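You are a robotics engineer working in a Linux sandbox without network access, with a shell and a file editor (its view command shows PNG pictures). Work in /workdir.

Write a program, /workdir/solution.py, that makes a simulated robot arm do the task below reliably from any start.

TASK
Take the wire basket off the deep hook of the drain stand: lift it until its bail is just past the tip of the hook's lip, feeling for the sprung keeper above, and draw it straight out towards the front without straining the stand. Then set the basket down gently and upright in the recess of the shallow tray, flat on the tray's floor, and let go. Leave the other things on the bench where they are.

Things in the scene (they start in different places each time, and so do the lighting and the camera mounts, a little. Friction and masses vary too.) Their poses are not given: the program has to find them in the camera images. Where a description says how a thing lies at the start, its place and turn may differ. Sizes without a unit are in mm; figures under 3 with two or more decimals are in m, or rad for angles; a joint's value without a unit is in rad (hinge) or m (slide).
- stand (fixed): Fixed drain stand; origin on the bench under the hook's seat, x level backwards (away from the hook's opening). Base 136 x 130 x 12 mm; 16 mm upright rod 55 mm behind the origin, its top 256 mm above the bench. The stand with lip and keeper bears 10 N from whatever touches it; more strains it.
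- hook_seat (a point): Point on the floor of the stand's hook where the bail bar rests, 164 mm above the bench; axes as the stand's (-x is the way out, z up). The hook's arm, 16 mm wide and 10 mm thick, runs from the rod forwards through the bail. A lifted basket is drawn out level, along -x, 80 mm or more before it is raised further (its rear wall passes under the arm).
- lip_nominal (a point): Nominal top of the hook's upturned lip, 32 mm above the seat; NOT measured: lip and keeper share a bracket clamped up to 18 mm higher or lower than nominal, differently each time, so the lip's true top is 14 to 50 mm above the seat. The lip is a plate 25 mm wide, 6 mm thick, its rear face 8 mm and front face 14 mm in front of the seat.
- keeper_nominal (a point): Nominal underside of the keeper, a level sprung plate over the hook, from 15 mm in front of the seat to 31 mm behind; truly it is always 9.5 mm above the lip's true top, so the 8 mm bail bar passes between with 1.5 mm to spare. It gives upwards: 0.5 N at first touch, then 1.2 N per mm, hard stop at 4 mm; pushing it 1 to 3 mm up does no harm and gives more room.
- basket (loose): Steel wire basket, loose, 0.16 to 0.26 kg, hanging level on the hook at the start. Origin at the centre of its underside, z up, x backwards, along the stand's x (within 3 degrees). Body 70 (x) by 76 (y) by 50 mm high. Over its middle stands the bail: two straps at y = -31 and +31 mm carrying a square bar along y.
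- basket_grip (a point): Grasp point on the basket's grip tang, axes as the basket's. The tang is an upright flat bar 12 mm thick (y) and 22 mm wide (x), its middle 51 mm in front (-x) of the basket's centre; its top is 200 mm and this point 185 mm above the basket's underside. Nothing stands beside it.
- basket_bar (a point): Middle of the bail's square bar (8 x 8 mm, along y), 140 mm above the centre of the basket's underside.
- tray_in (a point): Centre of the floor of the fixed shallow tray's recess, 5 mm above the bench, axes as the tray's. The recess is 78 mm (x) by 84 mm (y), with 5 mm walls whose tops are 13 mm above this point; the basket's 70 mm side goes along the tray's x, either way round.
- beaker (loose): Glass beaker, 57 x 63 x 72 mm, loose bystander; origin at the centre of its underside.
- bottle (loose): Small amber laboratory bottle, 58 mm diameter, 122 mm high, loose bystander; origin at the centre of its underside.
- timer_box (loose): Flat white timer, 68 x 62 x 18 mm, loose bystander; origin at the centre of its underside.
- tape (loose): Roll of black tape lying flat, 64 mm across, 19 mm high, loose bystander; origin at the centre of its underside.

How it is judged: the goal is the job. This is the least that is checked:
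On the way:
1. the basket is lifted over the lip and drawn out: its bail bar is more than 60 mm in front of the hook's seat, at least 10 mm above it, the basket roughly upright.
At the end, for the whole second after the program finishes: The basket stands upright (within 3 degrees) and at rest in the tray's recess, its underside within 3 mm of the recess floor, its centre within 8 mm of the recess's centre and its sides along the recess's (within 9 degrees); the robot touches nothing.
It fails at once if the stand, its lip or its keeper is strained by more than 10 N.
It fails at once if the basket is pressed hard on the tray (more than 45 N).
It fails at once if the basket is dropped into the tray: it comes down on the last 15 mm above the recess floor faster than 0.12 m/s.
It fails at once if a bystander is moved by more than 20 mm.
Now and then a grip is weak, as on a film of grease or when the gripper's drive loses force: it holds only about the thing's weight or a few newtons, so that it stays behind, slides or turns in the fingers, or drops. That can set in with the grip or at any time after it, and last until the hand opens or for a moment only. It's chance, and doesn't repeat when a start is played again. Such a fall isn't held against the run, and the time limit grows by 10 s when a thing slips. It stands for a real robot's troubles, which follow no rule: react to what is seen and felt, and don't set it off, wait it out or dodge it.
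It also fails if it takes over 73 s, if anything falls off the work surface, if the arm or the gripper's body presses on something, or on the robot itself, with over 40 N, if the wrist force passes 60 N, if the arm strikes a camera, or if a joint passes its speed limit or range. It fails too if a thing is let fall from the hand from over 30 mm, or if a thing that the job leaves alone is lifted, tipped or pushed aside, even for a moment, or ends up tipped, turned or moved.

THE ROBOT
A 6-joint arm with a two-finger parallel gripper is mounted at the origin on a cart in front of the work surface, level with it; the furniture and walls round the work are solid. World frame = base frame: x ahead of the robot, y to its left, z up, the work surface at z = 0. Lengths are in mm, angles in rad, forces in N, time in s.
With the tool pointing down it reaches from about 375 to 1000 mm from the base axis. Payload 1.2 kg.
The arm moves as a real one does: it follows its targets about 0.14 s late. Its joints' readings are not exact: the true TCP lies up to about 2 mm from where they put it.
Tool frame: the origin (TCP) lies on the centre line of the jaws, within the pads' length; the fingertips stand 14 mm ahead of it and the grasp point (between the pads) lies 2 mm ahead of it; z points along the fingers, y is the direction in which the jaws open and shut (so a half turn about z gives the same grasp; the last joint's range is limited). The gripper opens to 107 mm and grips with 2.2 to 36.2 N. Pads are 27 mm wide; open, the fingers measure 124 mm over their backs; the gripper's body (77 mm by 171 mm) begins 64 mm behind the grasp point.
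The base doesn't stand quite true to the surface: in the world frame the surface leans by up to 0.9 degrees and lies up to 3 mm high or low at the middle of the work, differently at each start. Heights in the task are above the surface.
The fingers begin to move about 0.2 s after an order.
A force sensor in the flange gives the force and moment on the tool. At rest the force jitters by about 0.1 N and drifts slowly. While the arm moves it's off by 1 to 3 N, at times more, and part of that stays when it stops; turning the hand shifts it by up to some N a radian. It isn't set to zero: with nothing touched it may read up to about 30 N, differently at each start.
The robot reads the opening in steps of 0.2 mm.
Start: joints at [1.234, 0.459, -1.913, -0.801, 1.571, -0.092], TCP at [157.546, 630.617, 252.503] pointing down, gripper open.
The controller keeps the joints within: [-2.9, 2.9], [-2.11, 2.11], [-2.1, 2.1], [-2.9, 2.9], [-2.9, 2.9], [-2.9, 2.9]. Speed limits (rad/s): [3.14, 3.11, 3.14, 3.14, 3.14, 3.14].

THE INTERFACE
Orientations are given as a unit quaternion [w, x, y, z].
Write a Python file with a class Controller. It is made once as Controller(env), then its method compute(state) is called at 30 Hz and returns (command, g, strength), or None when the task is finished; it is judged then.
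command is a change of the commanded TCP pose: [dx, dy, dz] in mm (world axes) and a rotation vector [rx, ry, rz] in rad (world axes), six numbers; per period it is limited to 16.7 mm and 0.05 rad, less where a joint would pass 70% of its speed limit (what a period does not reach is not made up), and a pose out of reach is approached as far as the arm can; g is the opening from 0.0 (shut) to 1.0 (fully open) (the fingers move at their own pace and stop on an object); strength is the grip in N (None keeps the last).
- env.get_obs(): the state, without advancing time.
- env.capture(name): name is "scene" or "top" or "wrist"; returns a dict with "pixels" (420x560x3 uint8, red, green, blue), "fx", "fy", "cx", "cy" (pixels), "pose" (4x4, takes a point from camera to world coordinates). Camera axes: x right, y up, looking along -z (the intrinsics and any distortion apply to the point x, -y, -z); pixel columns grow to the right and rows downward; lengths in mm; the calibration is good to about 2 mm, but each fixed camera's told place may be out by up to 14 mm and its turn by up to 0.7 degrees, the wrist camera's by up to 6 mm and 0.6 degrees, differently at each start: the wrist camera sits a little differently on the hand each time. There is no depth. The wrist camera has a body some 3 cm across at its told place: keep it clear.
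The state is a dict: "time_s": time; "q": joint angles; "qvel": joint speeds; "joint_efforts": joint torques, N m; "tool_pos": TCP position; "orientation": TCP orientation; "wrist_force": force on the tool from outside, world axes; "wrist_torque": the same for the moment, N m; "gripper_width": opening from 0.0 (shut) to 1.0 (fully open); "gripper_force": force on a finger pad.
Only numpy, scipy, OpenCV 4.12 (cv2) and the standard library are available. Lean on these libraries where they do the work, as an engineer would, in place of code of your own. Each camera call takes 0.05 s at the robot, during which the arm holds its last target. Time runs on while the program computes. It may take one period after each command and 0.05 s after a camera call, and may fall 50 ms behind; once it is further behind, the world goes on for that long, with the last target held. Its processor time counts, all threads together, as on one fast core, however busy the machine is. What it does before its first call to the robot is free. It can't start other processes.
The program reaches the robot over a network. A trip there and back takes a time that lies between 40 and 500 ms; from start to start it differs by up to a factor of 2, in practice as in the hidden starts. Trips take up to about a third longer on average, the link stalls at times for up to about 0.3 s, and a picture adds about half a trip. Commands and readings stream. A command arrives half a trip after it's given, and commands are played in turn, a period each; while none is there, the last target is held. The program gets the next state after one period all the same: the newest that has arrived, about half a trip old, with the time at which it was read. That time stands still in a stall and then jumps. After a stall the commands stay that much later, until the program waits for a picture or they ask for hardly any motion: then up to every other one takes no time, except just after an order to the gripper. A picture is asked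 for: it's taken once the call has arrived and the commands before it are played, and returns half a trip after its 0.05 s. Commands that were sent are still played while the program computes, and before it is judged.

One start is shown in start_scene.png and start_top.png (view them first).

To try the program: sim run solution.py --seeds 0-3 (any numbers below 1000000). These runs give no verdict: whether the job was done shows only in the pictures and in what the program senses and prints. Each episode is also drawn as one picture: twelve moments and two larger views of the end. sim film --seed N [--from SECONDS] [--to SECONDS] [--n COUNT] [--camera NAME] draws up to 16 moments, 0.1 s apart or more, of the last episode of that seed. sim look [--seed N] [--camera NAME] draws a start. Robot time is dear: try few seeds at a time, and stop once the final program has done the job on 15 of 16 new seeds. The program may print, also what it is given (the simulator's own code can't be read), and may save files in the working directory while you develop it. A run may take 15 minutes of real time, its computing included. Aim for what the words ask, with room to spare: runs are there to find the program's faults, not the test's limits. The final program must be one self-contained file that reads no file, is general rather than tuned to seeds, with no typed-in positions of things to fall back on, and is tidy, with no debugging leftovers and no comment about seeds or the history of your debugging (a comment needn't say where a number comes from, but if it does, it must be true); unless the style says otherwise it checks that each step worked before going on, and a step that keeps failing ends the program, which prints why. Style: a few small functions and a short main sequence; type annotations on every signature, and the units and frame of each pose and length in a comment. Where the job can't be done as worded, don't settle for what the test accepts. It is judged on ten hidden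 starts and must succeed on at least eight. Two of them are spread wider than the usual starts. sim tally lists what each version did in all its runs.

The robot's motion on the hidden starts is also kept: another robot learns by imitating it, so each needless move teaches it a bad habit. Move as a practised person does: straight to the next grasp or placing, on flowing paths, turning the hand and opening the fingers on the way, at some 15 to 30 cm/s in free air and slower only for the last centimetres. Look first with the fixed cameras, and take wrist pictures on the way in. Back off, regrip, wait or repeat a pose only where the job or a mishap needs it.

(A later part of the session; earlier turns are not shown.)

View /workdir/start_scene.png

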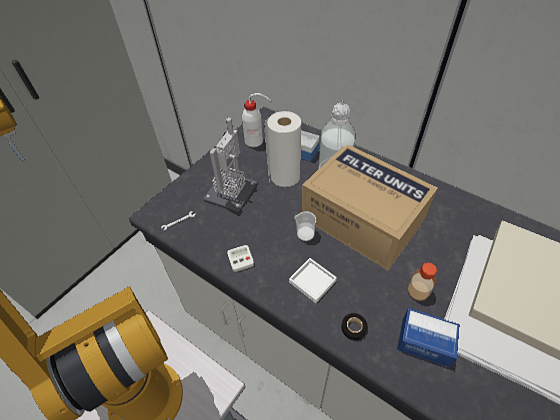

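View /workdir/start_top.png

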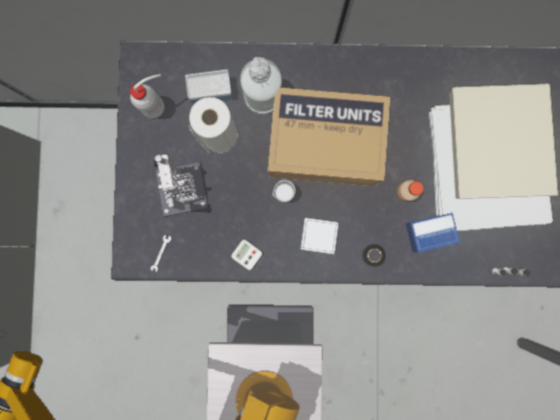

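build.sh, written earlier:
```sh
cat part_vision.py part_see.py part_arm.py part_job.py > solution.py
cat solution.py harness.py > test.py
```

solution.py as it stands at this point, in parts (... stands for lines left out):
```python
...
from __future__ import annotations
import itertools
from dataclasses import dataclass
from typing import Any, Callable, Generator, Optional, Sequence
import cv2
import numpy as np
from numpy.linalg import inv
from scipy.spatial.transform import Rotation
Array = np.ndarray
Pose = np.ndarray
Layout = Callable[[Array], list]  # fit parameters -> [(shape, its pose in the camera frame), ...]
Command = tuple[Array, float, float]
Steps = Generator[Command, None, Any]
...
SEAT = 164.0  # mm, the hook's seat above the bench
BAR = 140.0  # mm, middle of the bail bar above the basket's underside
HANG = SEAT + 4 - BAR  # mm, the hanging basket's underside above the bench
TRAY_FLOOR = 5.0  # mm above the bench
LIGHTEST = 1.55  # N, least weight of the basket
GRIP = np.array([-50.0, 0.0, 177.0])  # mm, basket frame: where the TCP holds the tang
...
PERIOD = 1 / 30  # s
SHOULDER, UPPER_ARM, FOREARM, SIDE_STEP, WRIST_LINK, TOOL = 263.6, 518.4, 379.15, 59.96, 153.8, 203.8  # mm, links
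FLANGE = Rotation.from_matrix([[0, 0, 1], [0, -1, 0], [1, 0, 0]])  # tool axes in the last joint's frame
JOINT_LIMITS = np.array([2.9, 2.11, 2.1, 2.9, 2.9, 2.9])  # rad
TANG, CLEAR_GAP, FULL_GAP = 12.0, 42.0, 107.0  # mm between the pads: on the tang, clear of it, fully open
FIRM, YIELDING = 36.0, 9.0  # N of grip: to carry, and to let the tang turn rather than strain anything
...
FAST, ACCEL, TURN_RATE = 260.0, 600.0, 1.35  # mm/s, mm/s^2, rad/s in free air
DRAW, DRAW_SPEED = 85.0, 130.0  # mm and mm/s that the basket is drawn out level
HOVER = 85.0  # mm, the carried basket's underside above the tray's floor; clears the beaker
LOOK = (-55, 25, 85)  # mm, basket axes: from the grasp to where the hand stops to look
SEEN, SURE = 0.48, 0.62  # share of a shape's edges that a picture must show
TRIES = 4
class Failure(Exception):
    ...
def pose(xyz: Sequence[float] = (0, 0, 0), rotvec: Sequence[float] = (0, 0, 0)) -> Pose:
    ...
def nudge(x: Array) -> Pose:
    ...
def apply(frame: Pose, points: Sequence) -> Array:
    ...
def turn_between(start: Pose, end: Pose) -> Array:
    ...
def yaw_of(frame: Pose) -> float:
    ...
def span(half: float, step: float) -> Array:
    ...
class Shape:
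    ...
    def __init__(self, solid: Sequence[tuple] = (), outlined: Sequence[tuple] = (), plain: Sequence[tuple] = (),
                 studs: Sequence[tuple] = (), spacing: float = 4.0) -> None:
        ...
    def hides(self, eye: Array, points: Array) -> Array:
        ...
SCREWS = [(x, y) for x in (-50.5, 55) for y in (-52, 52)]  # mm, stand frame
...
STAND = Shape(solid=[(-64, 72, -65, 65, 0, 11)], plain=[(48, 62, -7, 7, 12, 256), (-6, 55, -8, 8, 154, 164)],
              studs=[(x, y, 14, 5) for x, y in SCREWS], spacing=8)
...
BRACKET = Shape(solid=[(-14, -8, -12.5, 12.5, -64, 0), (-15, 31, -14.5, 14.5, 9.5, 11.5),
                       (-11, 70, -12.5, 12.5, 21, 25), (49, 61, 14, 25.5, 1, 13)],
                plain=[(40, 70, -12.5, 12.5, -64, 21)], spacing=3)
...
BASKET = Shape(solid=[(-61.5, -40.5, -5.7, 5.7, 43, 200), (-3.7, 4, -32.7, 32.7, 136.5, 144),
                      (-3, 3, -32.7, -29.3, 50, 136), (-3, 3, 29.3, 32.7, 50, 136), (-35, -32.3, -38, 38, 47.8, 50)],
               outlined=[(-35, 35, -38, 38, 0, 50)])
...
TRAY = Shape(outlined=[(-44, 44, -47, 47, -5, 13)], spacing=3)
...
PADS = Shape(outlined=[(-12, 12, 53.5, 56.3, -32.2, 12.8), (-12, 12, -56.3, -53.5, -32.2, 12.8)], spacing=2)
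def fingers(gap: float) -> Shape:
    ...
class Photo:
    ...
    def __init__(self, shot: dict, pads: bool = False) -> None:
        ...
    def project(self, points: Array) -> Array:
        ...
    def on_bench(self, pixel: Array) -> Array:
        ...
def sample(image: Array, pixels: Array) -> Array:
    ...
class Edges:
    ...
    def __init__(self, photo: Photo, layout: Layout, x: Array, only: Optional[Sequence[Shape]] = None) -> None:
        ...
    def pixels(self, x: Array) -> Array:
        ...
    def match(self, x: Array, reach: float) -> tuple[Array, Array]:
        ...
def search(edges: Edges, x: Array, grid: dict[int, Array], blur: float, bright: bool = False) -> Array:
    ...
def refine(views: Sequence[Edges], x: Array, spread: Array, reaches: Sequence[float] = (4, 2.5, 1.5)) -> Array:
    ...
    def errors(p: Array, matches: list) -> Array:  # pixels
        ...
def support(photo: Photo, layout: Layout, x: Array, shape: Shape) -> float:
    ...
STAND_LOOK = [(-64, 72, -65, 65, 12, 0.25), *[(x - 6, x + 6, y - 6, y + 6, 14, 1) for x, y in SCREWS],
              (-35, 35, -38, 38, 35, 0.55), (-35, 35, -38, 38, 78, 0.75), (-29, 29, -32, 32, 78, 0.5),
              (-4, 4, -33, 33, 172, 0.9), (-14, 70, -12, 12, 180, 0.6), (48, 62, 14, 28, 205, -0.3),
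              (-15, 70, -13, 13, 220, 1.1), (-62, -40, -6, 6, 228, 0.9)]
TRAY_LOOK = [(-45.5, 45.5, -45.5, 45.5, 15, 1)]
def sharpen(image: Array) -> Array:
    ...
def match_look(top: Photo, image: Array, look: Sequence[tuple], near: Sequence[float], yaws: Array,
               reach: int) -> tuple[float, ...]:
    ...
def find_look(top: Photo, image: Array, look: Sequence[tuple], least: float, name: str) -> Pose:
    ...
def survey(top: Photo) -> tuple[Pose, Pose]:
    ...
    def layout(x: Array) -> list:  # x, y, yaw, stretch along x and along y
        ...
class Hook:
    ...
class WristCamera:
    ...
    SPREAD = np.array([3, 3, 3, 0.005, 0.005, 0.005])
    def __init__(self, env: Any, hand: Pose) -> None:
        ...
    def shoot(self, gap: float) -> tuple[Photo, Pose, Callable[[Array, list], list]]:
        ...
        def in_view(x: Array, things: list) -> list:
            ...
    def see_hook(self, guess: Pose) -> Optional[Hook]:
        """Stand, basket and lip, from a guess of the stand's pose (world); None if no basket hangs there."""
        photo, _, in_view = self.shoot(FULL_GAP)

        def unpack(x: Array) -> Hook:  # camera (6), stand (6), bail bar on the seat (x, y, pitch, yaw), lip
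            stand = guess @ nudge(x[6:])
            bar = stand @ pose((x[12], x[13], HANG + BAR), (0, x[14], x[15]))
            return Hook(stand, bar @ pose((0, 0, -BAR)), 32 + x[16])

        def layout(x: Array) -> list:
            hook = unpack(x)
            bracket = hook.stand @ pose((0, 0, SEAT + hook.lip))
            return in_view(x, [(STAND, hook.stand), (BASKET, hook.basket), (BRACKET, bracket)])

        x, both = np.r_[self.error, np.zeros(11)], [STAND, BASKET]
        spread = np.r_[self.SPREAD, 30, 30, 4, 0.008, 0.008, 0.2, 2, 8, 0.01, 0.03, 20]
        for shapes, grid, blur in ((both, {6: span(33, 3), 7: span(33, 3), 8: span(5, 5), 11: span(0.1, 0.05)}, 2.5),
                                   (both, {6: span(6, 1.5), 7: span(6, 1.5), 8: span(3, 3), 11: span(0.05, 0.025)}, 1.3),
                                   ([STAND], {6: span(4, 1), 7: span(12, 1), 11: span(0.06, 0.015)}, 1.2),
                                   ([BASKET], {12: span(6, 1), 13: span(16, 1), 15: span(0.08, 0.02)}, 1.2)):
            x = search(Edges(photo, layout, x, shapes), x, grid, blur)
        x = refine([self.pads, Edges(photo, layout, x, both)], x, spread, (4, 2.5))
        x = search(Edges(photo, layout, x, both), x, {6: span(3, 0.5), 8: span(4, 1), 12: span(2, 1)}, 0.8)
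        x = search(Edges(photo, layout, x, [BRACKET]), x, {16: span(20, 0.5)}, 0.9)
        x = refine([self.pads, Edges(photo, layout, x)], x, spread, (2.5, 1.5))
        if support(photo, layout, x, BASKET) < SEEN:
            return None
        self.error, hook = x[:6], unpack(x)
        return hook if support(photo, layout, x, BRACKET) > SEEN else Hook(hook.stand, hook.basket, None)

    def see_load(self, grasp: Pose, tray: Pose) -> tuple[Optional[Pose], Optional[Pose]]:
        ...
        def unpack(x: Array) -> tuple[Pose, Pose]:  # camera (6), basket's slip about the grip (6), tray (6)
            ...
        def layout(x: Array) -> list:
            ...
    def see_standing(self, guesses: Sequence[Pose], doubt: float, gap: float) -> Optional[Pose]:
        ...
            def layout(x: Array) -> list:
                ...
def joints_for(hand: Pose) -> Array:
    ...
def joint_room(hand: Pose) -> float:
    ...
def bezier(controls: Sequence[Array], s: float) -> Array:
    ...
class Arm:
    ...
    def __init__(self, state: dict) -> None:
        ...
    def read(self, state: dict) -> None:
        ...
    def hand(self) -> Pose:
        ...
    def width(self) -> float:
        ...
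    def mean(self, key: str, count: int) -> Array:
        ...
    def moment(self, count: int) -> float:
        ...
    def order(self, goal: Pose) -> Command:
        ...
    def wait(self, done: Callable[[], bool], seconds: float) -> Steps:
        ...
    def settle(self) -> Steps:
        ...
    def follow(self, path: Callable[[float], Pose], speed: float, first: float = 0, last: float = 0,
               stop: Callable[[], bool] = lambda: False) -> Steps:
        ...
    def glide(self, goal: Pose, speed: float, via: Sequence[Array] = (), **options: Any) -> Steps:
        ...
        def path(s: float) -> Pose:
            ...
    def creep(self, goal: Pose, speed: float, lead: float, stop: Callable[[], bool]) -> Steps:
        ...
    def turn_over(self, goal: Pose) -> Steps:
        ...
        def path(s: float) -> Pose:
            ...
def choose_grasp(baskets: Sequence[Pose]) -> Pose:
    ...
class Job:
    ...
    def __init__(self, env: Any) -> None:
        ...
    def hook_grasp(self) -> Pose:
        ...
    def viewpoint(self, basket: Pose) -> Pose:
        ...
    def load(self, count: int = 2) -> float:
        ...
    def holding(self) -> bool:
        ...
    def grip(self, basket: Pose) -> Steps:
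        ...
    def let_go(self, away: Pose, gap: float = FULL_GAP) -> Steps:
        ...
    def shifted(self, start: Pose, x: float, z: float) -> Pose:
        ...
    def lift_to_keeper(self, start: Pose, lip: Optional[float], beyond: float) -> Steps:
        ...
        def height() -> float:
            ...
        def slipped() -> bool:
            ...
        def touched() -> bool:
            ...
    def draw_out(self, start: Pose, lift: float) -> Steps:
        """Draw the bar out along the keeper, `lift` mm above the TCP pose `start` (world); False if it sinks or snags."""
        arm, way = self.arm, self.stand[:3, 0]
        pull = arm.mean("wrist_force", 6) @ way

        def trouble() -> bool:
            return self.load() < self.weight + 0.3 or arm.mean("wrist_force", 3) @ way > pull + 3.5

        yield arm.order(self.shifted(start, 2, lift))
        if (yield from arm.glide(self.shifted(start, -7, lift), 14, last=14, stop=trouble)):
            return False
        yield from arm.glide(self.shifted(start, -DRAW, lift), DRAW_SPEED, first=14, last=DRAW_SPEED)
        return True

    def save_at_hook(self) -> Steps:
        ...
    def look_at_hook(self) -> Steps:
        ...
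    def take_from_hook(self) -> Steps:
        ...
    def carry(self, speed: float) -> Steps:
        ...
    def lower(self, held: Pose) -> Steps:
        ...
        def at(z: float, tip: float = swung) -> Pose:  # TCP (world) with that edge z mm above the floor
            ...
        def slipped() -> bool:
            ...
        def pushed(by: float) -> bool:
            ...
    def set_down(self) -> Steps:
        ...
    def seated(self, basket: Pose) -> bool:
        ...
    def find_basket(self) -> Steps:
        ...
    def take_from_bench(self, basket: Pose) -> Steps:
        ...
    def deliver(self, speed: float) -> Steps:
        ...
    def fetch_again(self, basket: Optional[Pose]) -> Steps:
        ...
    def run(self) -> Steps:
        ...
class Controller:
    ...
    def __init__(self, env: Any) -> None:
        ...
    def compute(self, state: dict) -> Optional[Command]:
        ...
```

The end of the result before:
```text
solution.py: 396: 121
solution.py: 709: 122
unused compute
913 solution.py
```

```bash
cd /workdir && cat trace.py; python3 trace.py 94287926 5.2 6.9 1; echo; python3 trace.py 94287926 10.2 11.5 1; echo;  python3 trace.py 94287926 15.0 16.2 1; echo; python3 trace.py 93143790 5.6 7.8 2
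```

View /workdir/pics/film_36_24.png

```text
import pickle,sys,numpy as np
np.set_printoptions(suppress=True,linewidth=190,precision=1,floatmode='fixed',sign=' ')
p,l=pickle.load(open(f'data/r_{sys.argv[1]}.pkl','rb'))[:2]; a,b=float(sys.argv[2]),float(sys.argv[3]); k=int(sys.argv[4]); f0=None
for i,(tag,s,T,ld) in enumerate(l):
    if a<=s['time_s']<=b and i%k==0:
        if f0 is None: f0=s['wrist_force']
        print(f"{tag[:22]:22s}{s['time_s']:6.2f}",s['tool_pos'],T[:3,3]-s['tool_pos'],s['wrist_force']-f0,round(ld,2),round(s['gripper_width']*107,1),round(s['gripper_force'],1),*([' '.join('%.2f'%q for q in s['q'])] if len(sys.argv)>5 else []))
grip/follow             5.20 [ 511.0  227.7  228.2] [ 11.4  -1.7 -23.3] [ 0.0  0.0  0.0] -0.2 42.0 0.0
grip/wait               5.23 [ 513.4  226.9  223.9] [  9.0  -0.8 -18.9] [-0.3  0.6 -0.5] -0.14 42.0 0.0
grip/wait               5.27 [ 515.5  226.3  219.8] [  6.9  -0.2 -14.9] [-0.4  0.3  0.1] -0.18 42.0 0.0
grip/wait               5.30 [ 517.2  225.9  216.1] [  5.2   0.2 -11.2] [-0.2  0.7 -0.6] -0.19 42.0 0.0
grip/wait               5.33 [ 518.6  225.6  212.9] [ 3.8  0.4 -7.9] [ 0.0 -0.4 -0.7] -0.16 42.0 0.0
grip/wait               5.37 [ 519.8  225.5  210.1] [ 2.6  0.5 -5.2] [-0.2 -0.2 -0.4] -0.16 42.0 0.0
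grip/wait               5.40 [ 520.7  225.5  208.0] [ 1.8  0.5 -3.0] [ 0.0 -1.0 -0.7] -0.13 42.0 0.0
grip/wait               5.43 [ 521.3  225.5  206.4] [ 1.1  0.5 -1.5] [-0.6  0.1 -0.8] -0.07 42.0 0.0
grip/wait               5.47 [ 521.7  225.6  205.5] [ 0.7  0.5 -0.6] [-0.9  0.5 -0.8] -0.04 42.0 0.0
grip/wait               5.50 [ 522.0  225.7  205.0] [ 0.5  0.4 -0.1] [-0.9  0.3 -0.5] -0.03 42.0 0.0
grip/wait               5.53 [ 522.2  225.7  204.9] [ 0.3  0.3  0.0] [-0.9  0.1 -1.0] -0.06 42.0 0.0
grip/wait               5.57 [ 522.3  225.8  204.9] [ 0.1  0.3  0.0] [-1.0  0.2 -0.4] -0.06 41.7 0.0
grip/wait               5.60 [ 522.4  225.8  204.9] [-0.0  0.2  0.0] [-0.6 -0.1 -0.6] -0.06 38.5 0.0
grip/wait               5.63 [ 522.5  225.8  204.9] [-0.1  0.2  0.0] [-0.6  0.1 -0.5] -0.06 33.5 0.0
grip/wait               5.67 [ 522.6  225.8  204.9] [-0.1  0.2  0.1] [-0.7  0.0 -0.5] -0.05 27.4 0.0
grip/wait               5.70 [ 522.6  225.8  204.9] [-0.2  0.2  0.1] [-0.7 -0.2 -0.7] -0.05 20.9 0.0
grip/wait               5.73 [ 522.6  225.8  204.9] [-0.2  0.2  0.1] [-1.1  0.0 -0.2] -0.05 14.1 0.5
lift_to_keeper/follow   5.77 [ 522.6  225.9  204.9] [-0.2  0.1  0.7] [-1.6 -0.3  0.5] 0.17 11.9 35.9
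lift_to_keeper/follow   5.80 [ 522.7  225.8  204.9] [-0.2  0.3  2.1] [-0.7  0.1 -0.6] 0.37 11.9 35.9
lift_to_keeper/follow   5.83 [ 522.7  225.8  204.9] [-0.1  0.3  4.1] [-0.9  0.4 -0.5] 0.38 11.9 35.9
lift_to_keeper/follow   5.87 [ 522.7  225.8  204.9] [-0.0  0.3  6.4] [-0.8  0.3 -0.5] 0.45 11.9 35.9
lift_to_keeper/follow   5.90 [ 522.7  225.7  204.9] [ 0.1  0.3  8.7] [-1.2  0.6 -0.4] 0.38 11.9 35.9
lift_to_keeper/follow   5.93 [ 522.7  225.7  204.9] [  0.2   0.3  11.1] [-0.9  0.4 -0.2] 0.32 11.9 35.9
lift_to_keeper/follow   5.97 [ 522.7  225.7  204.9] [  0.3   0.3  13.4] [-1.0  0.1 -0.3] 0.45 11.9 35.9
lift_to_keeper/follow   6.00 [ 522.8  225.8  204.9] [  0.3   0.2  15.7] [-1.2 -0.2 -1.2] 0.64 11.9 36.0
lift_to_keeper/follow   6.03 [ 522.9  225.7  205.2] [  0.3   0.3  17.7] [-0.2 -0.0 -2.2] 0.79 11.9 36.0
lift_to_keeper/follow   6.07 [ 522.9  225.6  205.9] [  0.5   0.4  19.3] [-0.6 -0.2 -2.7] 0.91 11.9 36.0
lift_to_keeper/follow   6.10 [ 522.8  225.5  207.2] [  0.6   0.5  20.4] [-0.3 -0.4 -2.5] 0.97 11.9 36.0
lift_to_keeper/follow   6.13 [ 522.9  225.5  208.9] [  0.6   0.5  21.0] [-0.9 -0.9 -2.8] 1.0 11.9 36.0
lift_to_keeper/follow   6.17 [ 523.0  225.4  211.0] [  0.6   0.5  21.3] [-0.7 -0.4 -3.0] 0.8 11.9 36.0
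lift_to_keeper/follow   6.20 [ 523.5  225.5  213.3] [  0.2   0.5  21.3] [ 2.3 -0.5 -4.7] 0.45 11.9 36.0
lift_to_keeper/follow   6.23 [ 523.6  225.4  215.8] [  0.3   0.5  21.2] [ 0.1 -0.5 -1.8] -0.77 11.9 36.0
save_at_hook/follow     6.27 [ 523.5  225.4  218.2] [  0.5   0.6  18.0] [-0.0  0.0 -2.2] -0.14 11.9 36.0
save_at_hook/follow     6.53 [ 524.2  225.4  235.3] [ 0.1  0.6  0.1] [-0.1 -0.2 -2.0] 1.5 11.9 36.0
save_at_hook/follow     6.57 [ 524.3  225.4  235.9] [ 0.4  0.6 -1.6] [-0.1 -0.3 -2.3] 1.4 11.9 36.0
save_at_hook/follow     6.60 [ 524.2  225.4  236.3] [ 0.7  0.7 -2.9] [-0.1 -0.1 -2.5] 1.48 11.9 36.0
save_at_hook/follow     6.63 [ 524.2  225.4  236.4] [ 1.0  0.8 -3.9] [-0.4  0.2 -2.4] 1.58 12.1 9.0
save_at_hook/follow     6.67 [ 524.2  225.3  236.5] [ 1.3  0.8 -5.0] [-0.8  0.3 -2.4] 1.67 12.1 9.0
save_at_hook/follow     6.70 [ 524.1  225.3  236.5] [ 1.6  0.9 -5.9] [-0.4  0.0 -2.4] 1.75 12.1 9.0
save_at_hook/follow     6.73 [ 524.2  225.3  236.5] [ 1.9  0.9 -6.9] [-0.6  0.1 -2.2] 1.67 12.1 9.0
save_at_hook/follow     6.77 [ 524.2  225.3  236.3] [ 2.2  1.0 -7.7] [-0.5 -0.2 -2.1] 1.57 12.1 9.0
save_at_hook/follow     6.80 [ 524.4  225.3  235.9] [ 2.3  1.0 -8.2] [-1.0 -0.1 -2.4] 1.73 12.1 9.0
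save_at_hook/follow     6.83 [ 524.7  225.4  235.2] [ 2.3  1.0 -8.5] [-0.6 -0.1 -2.7] 1.71 12.1 9.0
save_at_hook/follow     6.87 [ 525.0  225.5  234.4] [ 2.3  1.0 -8.6] [-0.5 -0.6 -2.5] 1.55 12.1 9.0
save_at_hook/follow     6.90 [ 525.3  225.5  233.4] [ 2.2  0.9 -8.6] [-0.0 -0.5 -2.5] 1.6 12.1 9.0

grip/wait              10.20 [ 520.2  225.8  212.4] [ 1.3  0.0 -1.1] [ 0.0  0.0  0.0] -0.17 42.0 0.0
grip/wait              10.23 [ 520.4  225.9  212.1] [ 1.0 -0.1 -0.8] [-0.3 -0.4  0.5] -0.2 42.0 0.0
grip/wait              10.27 [ 520.6  225.9  212.1] [ 0.9 -0.1 -0.8] [-0.3 -0.1  0.3] -0.16 41.7 0.0
grip/wait              10.30 [ 520.7  226.0  212.1] [ 0.7 -0.2 -0.8] [-0.2 -0.1  0.1] -0.16 38.5 0.0
grip/wait              10.33 [ 520.8  226.0  212.1] [ 0.6 -0.2 -0.8] [-0.2 -0.4  0.3] -0.16 33.5 0.0
grip/wait              10.37 [ 520.9  226.0  212.1] [ 0.6 -0.2 -0.8] [ 0.1 -0.4  0.2] -0.14 27.4 0.0
grip/wait              10.40 [ 520.9  226.0  212.1] [ 0.6 -0.2 -0.8] [ 0.0 -0.4  0.1] -0.16 20.9 0.0
grip/wait              10.43 [ 520.9  226.0  212.1] [ 0.5 -0.2 -0.8] [-0.1 -0.1  0.2] -0.18 14.1 0.0
lift_to_keeper/follow  10.47 [ 521.0  226.0  212.1] [ 0.5 -0.2 -0.1] [-0.2 -0.9  0.2] -0.17 11.9 36.0
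lift_to_keeper/follow  10.50 [ 521.0  226.0  212.1] [ 0.6 -0.2  1.2] [-0.2 -0.0  0.6] -0.01 11.9 36.0
lift_to_keeper/follow  10.53 [ 521.0  226.0  212.1] [ 0.7 -0.2  3.2] [-0.4 -0.5  0.3] 0.21 11.9 36.0
lift_to_keeper/follow  10.57 [ 521.0  226.0  212.1] [ 0.8 -0.2  5.6] [-0.4 -0.2  0.4] 0.29 11.9 36.0
lift_to_keeper/follow  10.60 [ 521.0  226.0  212.1] [ 1.0 -0.2  7.9] [-0.4 -0.0  0.2] 0.35 11.9 36.0
lift_to_keeper/follow  10.63 [ 521.0  225.9  212.1] [ 1.1 -0.2 10.2] [-0.1 -0.8  0.5] 0.23 11.9 36.0
lift_to_keeper/follow  10.67 [ 521.0  226.0  212.1] [ 1.2 -0.2 12.5] [-0.7 -0.1  0.2] 0.36 11.9 36.0
lift_to_keeper/follow  10.70 [ 521.1  226.0  212.2] [ 1.3 -0.2 14.8] [ 0.0 -0.2 -1.4] 0.88 11.9 36.0
lift_to_keeper/follow  10.73 [ 521.2  225.9  212.4] [ 1.4 -0.2 16.9] [ 0.2  0.1 -1.8] 1.17 11.9 36.0
lift_to_keeper/follow  10.77 [ 521.2  225.9  213.1] [ 1.5 -0.1 18.6] [ 0.4  0.0 -2.1] 1.31 11.9 36.0
lift_to_keeper/follow  10.80 [ 521.2  225.8  214.2] [ 1.6 -0.0 19.7] [ 1.0 -0.2 -2.4] 1.42 11.9 36.0
lift_to_keeper/follow  10.83 [ 521.2  225.8  215.9] [ 1.7 -0.0 20.4] [ 0.8  0.3 -2.8] 1.49 11.9 36.0
lift_to_keeper/follow  10.87 [ 521.4  225.8  218.0] [  1.7   0.0  20.7] [ 1.0 -0.3 -2.0] 1.58 11.9 36.0
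lift_to_keeper/follow  10.90 [ 521.5  225.8  220.3] [ 1.6 -0.0 20.7] [ 0.9  0.1 -2.6] 1.65 11.9 36.0
lift_to_keeper/follow  10.93 [ 521.7  225.8  222.7] [ 1.6 -0.0 20.5] [ 1.4  0.2 -2.1] 1.7 11.9 36.0
lift_to_keeper/follow  10.97 [ 521.9  225.8  225.2] [ 1.6 -0.0 20.2] [ 0.9  0.3 -2.5] 1.81 11.9 36.0
lift_to_keeper/follow  11.00 [ 522.3  225.9  227.7] [ 1.2 -0.1 19.2] [ 1.9  1.0 -3.0] 1.07 11.9 36.0
lift_to_keeper/follow  11.03 [ 522.4  225.8  230.2] [ 1.1 -0.1 17.3] [ 0.3  1.2 -2.2] 0.33 11.9 36.0
save_at_hook/follow    11.07 [ 522.4  225.8  232.7] [ 1.2 -0.0 14.2] [ 0.0  0.3 -2.2] 0.78 11.9 36.0
save_at_hook/follow    11.34 [ 523.2  225.8  247.3] [ 0.5 -0.0 -1.4] [ 0.2 -0.3 -2.3] 1.26 11.9 36.0
save_at_hook/follow    11.38 [ 523.2  225.8  247.6] [ 0.7  0.0 -2.7] [ 0.4 -0.2 -1.9] 1.32 11.9 36.0
save_at_hook/follow    11.41 [ 523.1  225.8  247.7] [ 0.8  0.1 -3.8] [ 0.4 -0.1 -2.2] 1.38 11.9 36.0
save_at_hook/follow    11.44 [ 523.1  225.8  247.8] [ 1.0  0.1 -4.8] [ 0.6 -0.2 -2.0] 1.37 12.1 9.0
save_at_hook/follow    11.47 [ 523.1  225.7  247.8] [ 1.1  0.1 -5.9] [ 0.4 -0.3 -1.8] 1.1 12.1 9.0

grip/wait              15.00 [ 517.2  224.5  210.9] [ 1.3  0.0 -1.1] [ 0.0  0.0  0.0] -0.16 42.0 0.0
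grip/wait              15.03 [ 517.4  224.6  210.6] [ 1.0 -0.0 -0.8] [ 0.0  0.1  0.2] -0.17 42.0 0.0
grip/wait              15.07 [ 517.6  224.7  210.6] [ 0.9 -0.1 -0.7] [-0.1  0.0  0.5] -0.17 41.7 0.0
grip/wait              15.10 [ 517.7  224.7  210.5] [ 0.7 -0.1 -0.7] [ 0.6 -0.0  0.5] -0.2 38.5 0.0
grip/wait              15.13 [ 517.8  224.7  210.6] [ 0.6 -0.2 -0.7] [ 0.4  0.1  0.5] -0.23 33.5 0.0
grip/wait              15.17 [ 517.9  224.7  210.5] [ 0.6 -0.2 -0.7] [ 0.5  0.1  0.5] -0.23 27.4 0.0
grip/wait              15.20 [ 517.9  224.7  210.5] [ 0.6 -0.2 -0.7] [ 0.3 -0.1  0.5] -0.17 20.9 0.0
grip/wait              15.23 [ 517.9  224.7  210.5] [ 0.5 -0.2 -0.7] [ 0.4  0.2  0.3] -0.14 14.1 0.0
lift_to_keeper/follow  15.27 [ 517.9  224.8  210.5] [ 0.6 -0.2 -0.1] [ 0.3  0.3  1.2] 0.11 11.9 36.0
lift_to_keeper/follow  15.30 [ 517.9  224.8  210.6] [ 0.6 -0.2  1.3] [ 0.4 -0.0  1.0] 0.14 11.9 36.0
lift_to_keeper/follow  15.33 [ 517.9  224.8  210.5] [ 0.7 -0.2  3.3] [-0.2  0.2  0.7] 0.11 11.9 36.0
lift_to_keeper/follow  15.37 [ 517.9  224.8  210.5] [ 0.9 -0.2  5.6] [-0.2  0.1  1.1] 0.39 11.9 36.0
lift_to_keeper/follow  15.40 [ 517.9  224.8  210.5] [ 1.0 -0.2  7.9] [-0.2  0.3  0.9] 0.46 11.9 36.0
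lift_to_keeper/follow  15.43 [ 517.9  224.8  210.5] [ 1.1 -0.2 10.3] [-0.5  0.5  1.0] 0.44 11.9 36.0
lift_to_keeper/follow  15.47 [ 517.9  224.7  210.5] [ 1.2 -0.2 12.6] [-0.5  0.5  0.9] 0.45 11.9 36.0
lift_to_keeper/follow  15.50 [ 518.0  224.7  210.6] [ 1.3 -0.2 14.9] [ 0.3  0.2 -0.3] 0.78 11.9 36.0
lift_to_keeper/follow  15.53 [ 518.1  224.7  210.8] [ 1.3 -0.2 17.0] [ 0.1  0.3 -2.1] 1.71 11.9 36.0
lift_to_keeper/follow  15.57 [ 518.0  224.6  211.5] [ 1.5 -0.1 18.6] [ 0.1  0.1 -2.0] 2.15 11.9 36.0
lift_to_keeper/follow  15.60 [ 518.0  224.5  212.7] [ 1.7 -0.1 19.8] [ 0.6 -0.2 -2.3] 2.18 11.9 36.0
lift_to_keeper/follow  15.63 [ 518.1  224.5  214.3] [ 1.7 -0.0 20.4] [ 0.3 -0.4 -2.2] 2.33 11.9 36.0
lift_to_keeper/follow  15.67 [ 518.3  224.5  216.4] [ 1.7 -0.0 20.7] [ 0.6  0.1 -2.0] 2.25 11.9 36.0
lift_to_keeper/follow  15.70 [ 518.5  224.5  218.7] [ 1.6 -0.0 20.7] [ 0.4 -0.2 -2.6] 2.24 11.9 36.0
lift_to_keeper/follow  15.73 [ 518.7  224.5  221.2] [ 1.5 -0.0 20.5] [ 0.3 -0.6 -2.5] 2.2 11.9 36.0
lift_to_keeper/follow  15.77 [ 518.8  224.5  223.7] [ 1.5 -0.1 20.4] [ 0.3 -0.3 -0.9] 2.09 11.9 36.0
lift_to_keeper/follow  15.80 [ 519.0  224.5  226.3] [ 1.4 -0.1 19.7] [ 0.2  0.1 -1.2] 2.06 11.9 36.0
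lift_to_keeper/follow  15.83 [ 519.1  224.5  228.7] [ 1.4 -0.1 18.3] [ 0.3 -0.0 -0.7] 2.03 11.9 36.0
lift_to_keeper/follow  15.87 [ 519.3  224.5  231.2] [ 1.2 -0.1 16.0] [ 0.3 -0.6 -2.0] 2.05 11.9 36.0
lift_to_keeper/creep   15.90 [ 519.4  224.5  233.6] [ 1.1 -0.0 13.6] [ 0.5 -1.0 -1.8] 2.11 11.9 36.0
lift_to_keeper/creep   15.93 [ 519.5  224.5  235.9] [ 1.0 -0.0 11.2] [ 0.2 -0.2 -1.9] 2.1 11.9 36.0
lift_to_keeper/creep   15.97 [ 519.6  224.4  238.3] [ 0.9 -0.0  8.9] [-0.1 -0.7 -1.9] 2.09 11.9 36.0
lift_to_keeper/creep   16.00 [ 519.7  224.4  240.5] [ 0.8 -0.0  6.7] [ 0.1 -0.6 -1.8] 2.08 11.9 36.0
lift_to_keeper/creep   16.03 [ 519.9  224.4  242.6] [ 0.6  0.0  4.6] [-0.0 -0.2 -2.0] 2.02 11.9 36.0
lift_to_keeper/creep   16.07 [ 520.0  224.4  244.4] [ 0.5 -0.0  2.8] [-0.1 -0.4 -1.4] 1.92 11.9 36.0
lift_to_keeper/creep   16.10 [ 520.1  224.4  245.7] [ 0.4 -0.0  1.6] [-0.1 -0.9 -1.2] 1.88 11.9 36.0
lift_to_keeper/creep   16.13 [ 520.2  224.4  246.5] [ 0.3 -0.0  0.9] [-0.4 -0.9 -1.3] 1.86 11.9 36.0
lift_to_keeper/creep   16.17 [ 520.2  224.4  247.0] [ 0.3  0.0  0.6] [-0.2 -0.6 -1.7] 1.91 11.9 36.0
lift_to_keeper/creep   16.20 [ 520.1  224.4  247.2] [ 0.4  0.0  0.5] [-0.3 -0.5 -2.0] 1.99 11.9 36.0

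grip/wait               5.62 [ 529.2  162.5  202.1] [-0.1  0.5 -0.2] [ 0.0  0.0  0.0] 0.12 33.5 0.0
grip/wait               5.68 [ 529.3  162.5  202.1] [-0.2  0.5 -0.1] [-0.3  0.1 -0.0] 0.13 20.9 0.0
lift_to_keeper/follow   5.75 [ 529.3  162.5  202.1] [-0.1  0.5  0.5] [ 0.0 -0.2  0.0] 0.15 11.9 36.0
lift_to_keeper/follow   5.82 [ 529.3  162.5  202.1] [ 0.4  0.6  3.8] [ 0.0 -0.0  0.2] 0.17 11.9 36.0
lift_to_keeper/follow   5.88 [ 529.3  162.5  202.1] [ 1.0  0.8  8.4] [-0.2  0.1  0.1] 0.23 11.9 36.0
lift_to_keeper/follow   5.95 [ 529.4  162.5  202.1] [  1.5   0.9  12.3] [-0.1  0.2 -0.0] 0.63 11.9 36.0
lift_to_keeper/creep    6.02 [ 529.5  162.5  202.5] [  1.5   1.0  12.9] [-0.3  0.3 -2.5] 2.22 11.9 36.0
lift_to_keeper/creep    6.08 [ 529.7  162.4  204.2] [  1.4   1.0  11.1] [-0.6  0.2 -2.8] 2.78 11.9 36.0
lift_to_keeper/creep    6.15 [ 530.2  162.6  207.7] [ 0.8  0.9  7.7] [-0.5  0.2 -2.8] 2.52 11.9 36.0
lift_to_keeper/creep    6.22 [ 531.0  162.7  211.4] [ 0.1  0.8  3.9] [-0.2 -0.0 -2.2] 2.13 11.9 36.0
lift_to_keeper/creep    6.28 [ 531.4  162.8  213.7] [-0.3  0.7  1.7] [ 0.0 -0.0 -1.9] 2.02 11.9 36.0
lift_to_keeper/creep    6.35 [ 531.4  162.7  214.6] [-0.3  0.7  1.2] [-0.0  0.1 -2.4] 2.17 11.9 36.0
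lift_to_keeper/creep    6.42 [ 531.3  162.7  214.8] [-0.3  0.7  1.3] [ 0.1  0.0 -2.8] 2.28 11.9 36.0
lift_to_keeper/creep    6.48 [ 531.3  162.7  214.8] [-0.2  0.7  1.5] [-0.1  0.4 -3.1] 2.26 11.9 36.0
lift_to_keeper/creep    6.55 [ 531.2  162.7  214.9] [-0.2  0.7  1.7] [-0.1  0.1 -2.9] 2.25 11.9 36.0
lift_to_keeper/creep    6.62 [ 531.2  162.7  215.1] [-0.2  0.8  1.9] [-0.0 -0.1 -2.7] 2.26 11.9 36.0
lift_to_keeper/creep    6.68 [ 531.3  162.7  215.4] [-0.2  0.8  1.9] [-0.1  0.1 -2.5] 2.28 11.9 36.0
lift_to_keeper/creep    6.75 [ 531.3  162.7  215.7] [-0.2  0.8  1.9] [-0.1 -0.0 -2.7] 2.28 11.9 36.0
lift_to_keeper/creep    6.82 [ 531.3  162.7  216.1] [-0.3  0.8  1.8] [ 0.2 -0.0 -2.7] 2.21 11.9 36.0
lift_to_keeper/creep    6.88 [ 531.3  162.7  216.4] [-0.3  0.8  1.7] [ 0.2  0.1 -2.9] 2.2 11.9 36.0
lift_to_keeper/creep    6.95 [ 531.3  162.7  216.8] [-0.3  0.8  1.7] [ 0.4  0.3 -2.9] 2.2 11.9 36.0
lift_to_keeper/creep    7.02 [ 531.3  162.7  217.1] [-0.3  0.8  1.7] [ 0.4  0.3 -2.9] 2.17 11.9 36.0
lift_to_keeper/creep    7.08 [ 531.3  162.7  217.4] [-0.3  0.8  1.7] [-0.0 -0.1 -3.0] 2.24 11.9 36.0
lift_to_keeper/creep    7.15 [ 531.3  162.7  217.7] [-0.3  0.8  1.7] [ 0.1  0.2 -2.5] 2.32 11.9 36.0
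lift_to_keeper/creep    7.22 [ 531.3  162.7  218.0] [-0.3  0.8  1.7] [-0.2  0.2 -3.0] 2.27 11.9 36.0
lift_to_keeper/creep    7.28 [ 531.3  162.7  218.3] [-0.3  0.8  1.7] [ 0.6 -0.2 -2.8] 1.65 11.9 36.0
lift_to_keeper/creep    7.35 [ 531.5  162.7  218.6] [-0.5  0.8  1.6] [ 0.2 -0.2 -3.0] 1.05 11.9 36.0
lift_to_keeper/creep    7.42 [ 531.4  162.7  218.9] [-0.4  0.8  1.6] [ 0.2 -0.1 -3.1] 1.25 11.9 36.0
save_at_hook/follow     7.72 [ 531.6  162.7  220.1] [-0.1  0.8 -1.1] [ 1.4  0.5 -3.5] -1.26 11.9 36.0
save_at_hook/follow     7.78 [ 531.6  162.7  220.2] [ 0.6  0.9 -3.1] [ 1.7  0.7 -3.3] -1.72 11.9 36.0
```

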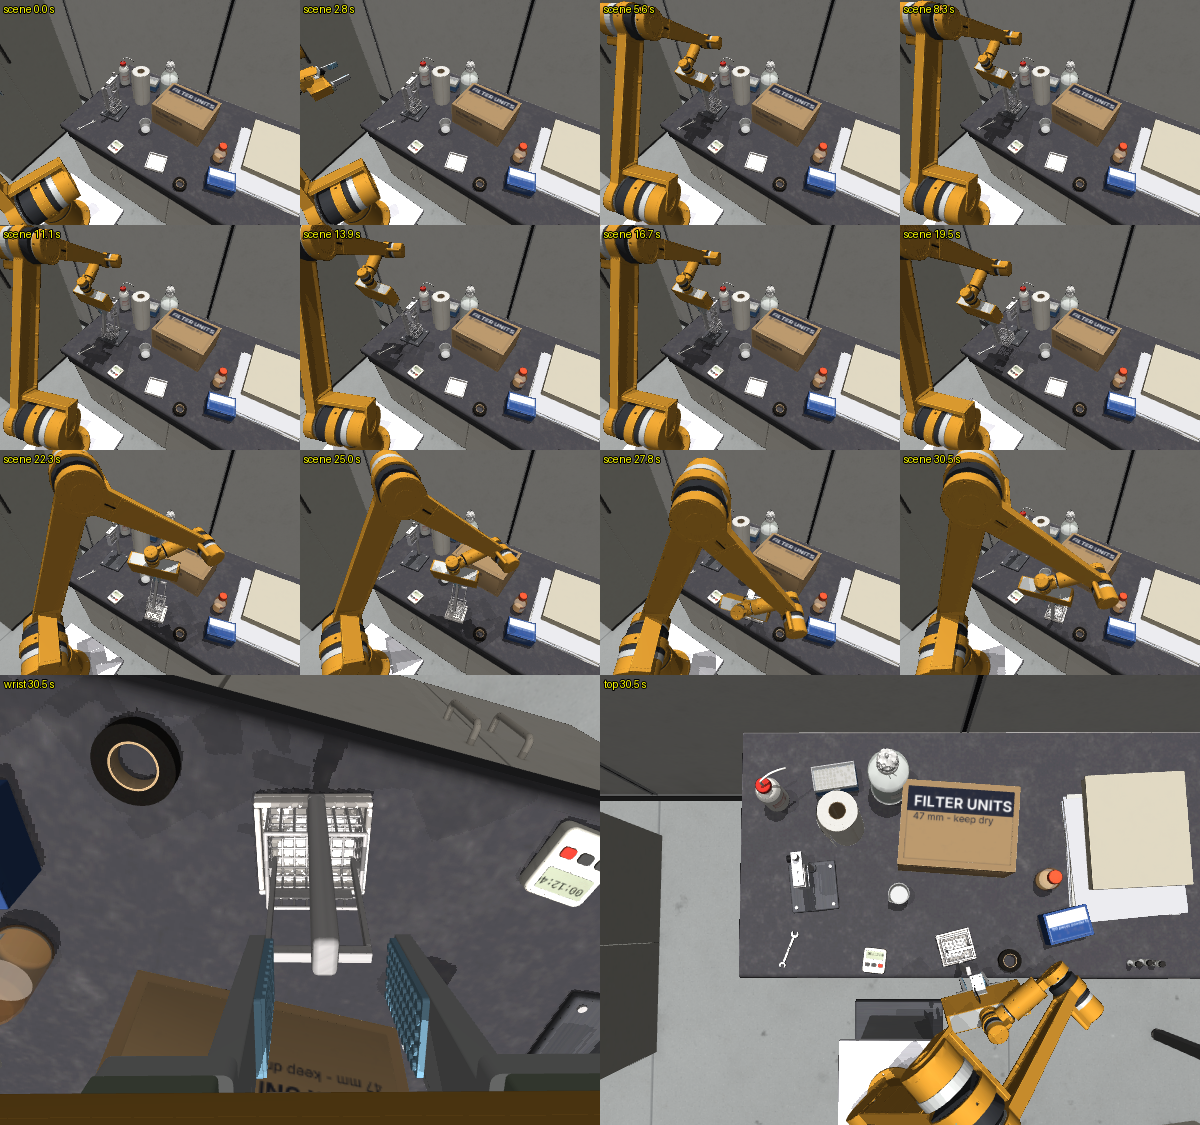

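```bash
cd /workdir && python3 - <<'E'
s=open('solution.py').read()
s=s.replace("""        for shapes, grid, blur in ((both, {6: span(33, 3), 7: span(33, 3), 8: span(5, 5), 11: span(0.1, 0.05)}, 2.5),
                                   (both, {6: span(6, 1.5), 7: span(6, 1.5), 8: span(3, 3), 11: span(0.05, 0.025)}, 1.3),
                                   ([STAND], {6: span(4, 1), 7: span(12, 1), 11: span(0.06, 0.015)}, 1.2),
                                   ([BASKET], {12: span(6, 1), 13: span(16, 1), 15: span(0.08, 0.02)}, 1.2)):
""","""        stages = ((both, {6: span(33, 3), 7: span(33, 3), 8: span(5, 5), 11: span(0.1, 0.05)}, 2.5),
                  (both, {6: span(6, 1.5), 7: span(6, 1.5), 8: span(3, 3), 11: span(0.05, 0.025)}, 1.3),
                  ([STAND], {6: span(4, 1), 7: span(12, 1), 11: span(0.06, 0.015)}, 1.2),
                  ([BASKET], {12: span(6, 1), 13: span(16, 1), 15: span(0.08, 0.02)}, 1.2))
        for shapes, grid, blur in stages:
""")
s=s.replace('''"""Draw the bar out along the keeper, `lift` mm above the TCP pose `start` (world); False if it sinks or snags."""''','''"""Draw the bar out level, `lift` mm above the TCP pose `start` (world); False if it sinks or snags."""''')
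open('solution.py','w').write(s)
E
awk 'length>120' solution.py; sh build.sh; sim run test.py --seeds 24
```

```text
seed 24: ran (16.32 s, 0.32 s of it while the program computed)
  peaks (forces smoothed over 0.04 s; joint_speed as a share of its limit): {'wrist_N': 5.49, 'joint_speed': 0.5}
  printed:
    Done: the basket stands in the tray.
    94287926 lean 0.35 stand [572.2 232.    0.1] tray [ 409.2 -163.5    2.9] maxq3 1.95 maxq4 2.34
      pic (2, 'B') 0.72 [ 10.6 -19.2   0.1   0.5  -0.2   0.8   0.9  -0.5  -0.2  -2.4  14.1]
      pic (2, 'K') 0.64 
      pic (3, 'B') 0.71 [-3.1 -0.4  2.9  0.1 -0.5  0.4 -0.4  1.1 -2.2  0.   0.  -0.2]
      pic (3, 'T') 0.89 
      pic (4, 'B') 0.75 [-0.9 -0.3  1.4  0.3 -1.3 -0.3]
      min grip force 35.930739641189575
seed 24 drawn, picture: /workdir/pics/film_37_24.png
1 run
```

```bash
cd /workdir && sim run solution.py --seeds 100-103
```

```text
seed 100: ran (15.97 s, 0.3 s of it while the program computed)
  peaks (forces smoothed over 0.04 s; joint_speed as a share of its limit): {'wrist_N': 6.79, 'joint_speed': 0.52}
  printed:
    Done: the basket stands in the tray.
seed 101: ran (16.64 s, 0.3 s of it while the program computed)
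  peaks (forces smoothed over 0.04 s; joint_speed as a share of its limit): {'wrist_N': 5.32, 'joint_speed': 0.49}
  printed:
    Done: the basket stands in the tray.
seed 102: ran (29.54 s, 0.29 s of it while the program computed)
  peaks (forces smoothed over 0.04 s; joint_speed as a share of its limit): {'wrist_N': 5.63, 'joint_speed': 0.5}
  printed:
    The basket slipped at the hook.
    The basket slipped at the hook.
    Done: the basket stands in the tray.
seed 103: ran (16.44 s, 0.32 s of it while the program computed)
  peaks (forces smoothed over 0.04 s; joint_speed as a share of its limit): {'wrist_N': 5.11, 'joint_speed': 0.5}
  printed:
    Done: the basket stands in the tray.
seed 100 drawn, picture: /workdir/pics/film_41_100.png
seed 101 drawn, picture: /workdir/pics/film_41_101.png
seed 102 drawn, picture: /workdir/pics/film_41_102.png
seed 103 drawn, picture: /workdir/pics/film_41_103.png
4 run
```

View /workdir/pics/film_41_102.png

```bash
cd /workdir && sim film --seed 102 --from 5.3 --to 13 --n 16 --camera wrist
```

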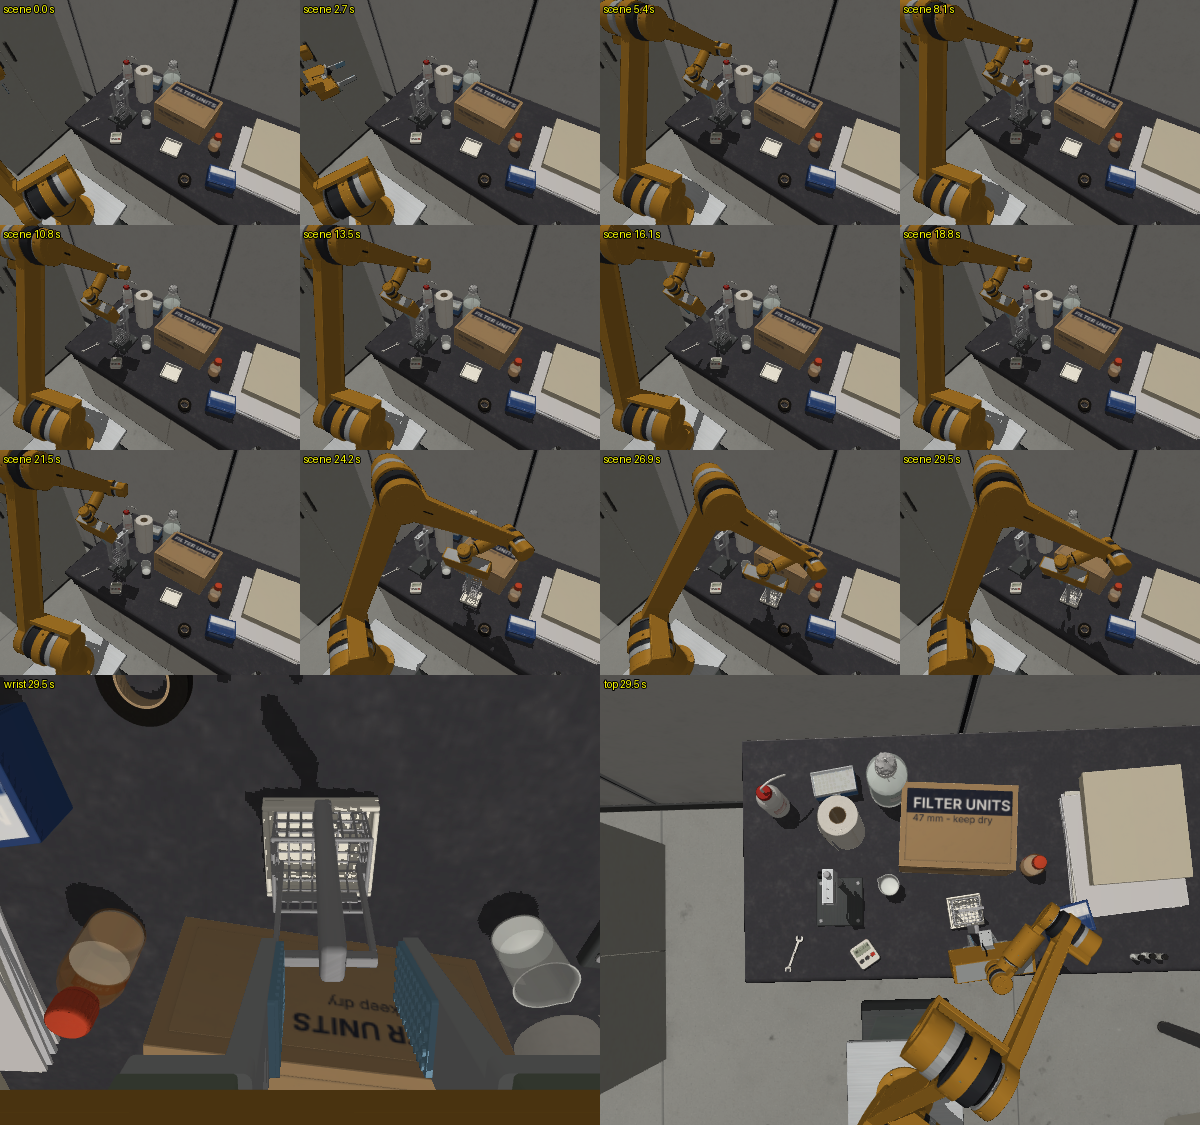

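```text
picture: /workdir/pics/part_2_102.png
```

View /workdir/pics/part_2_102.png

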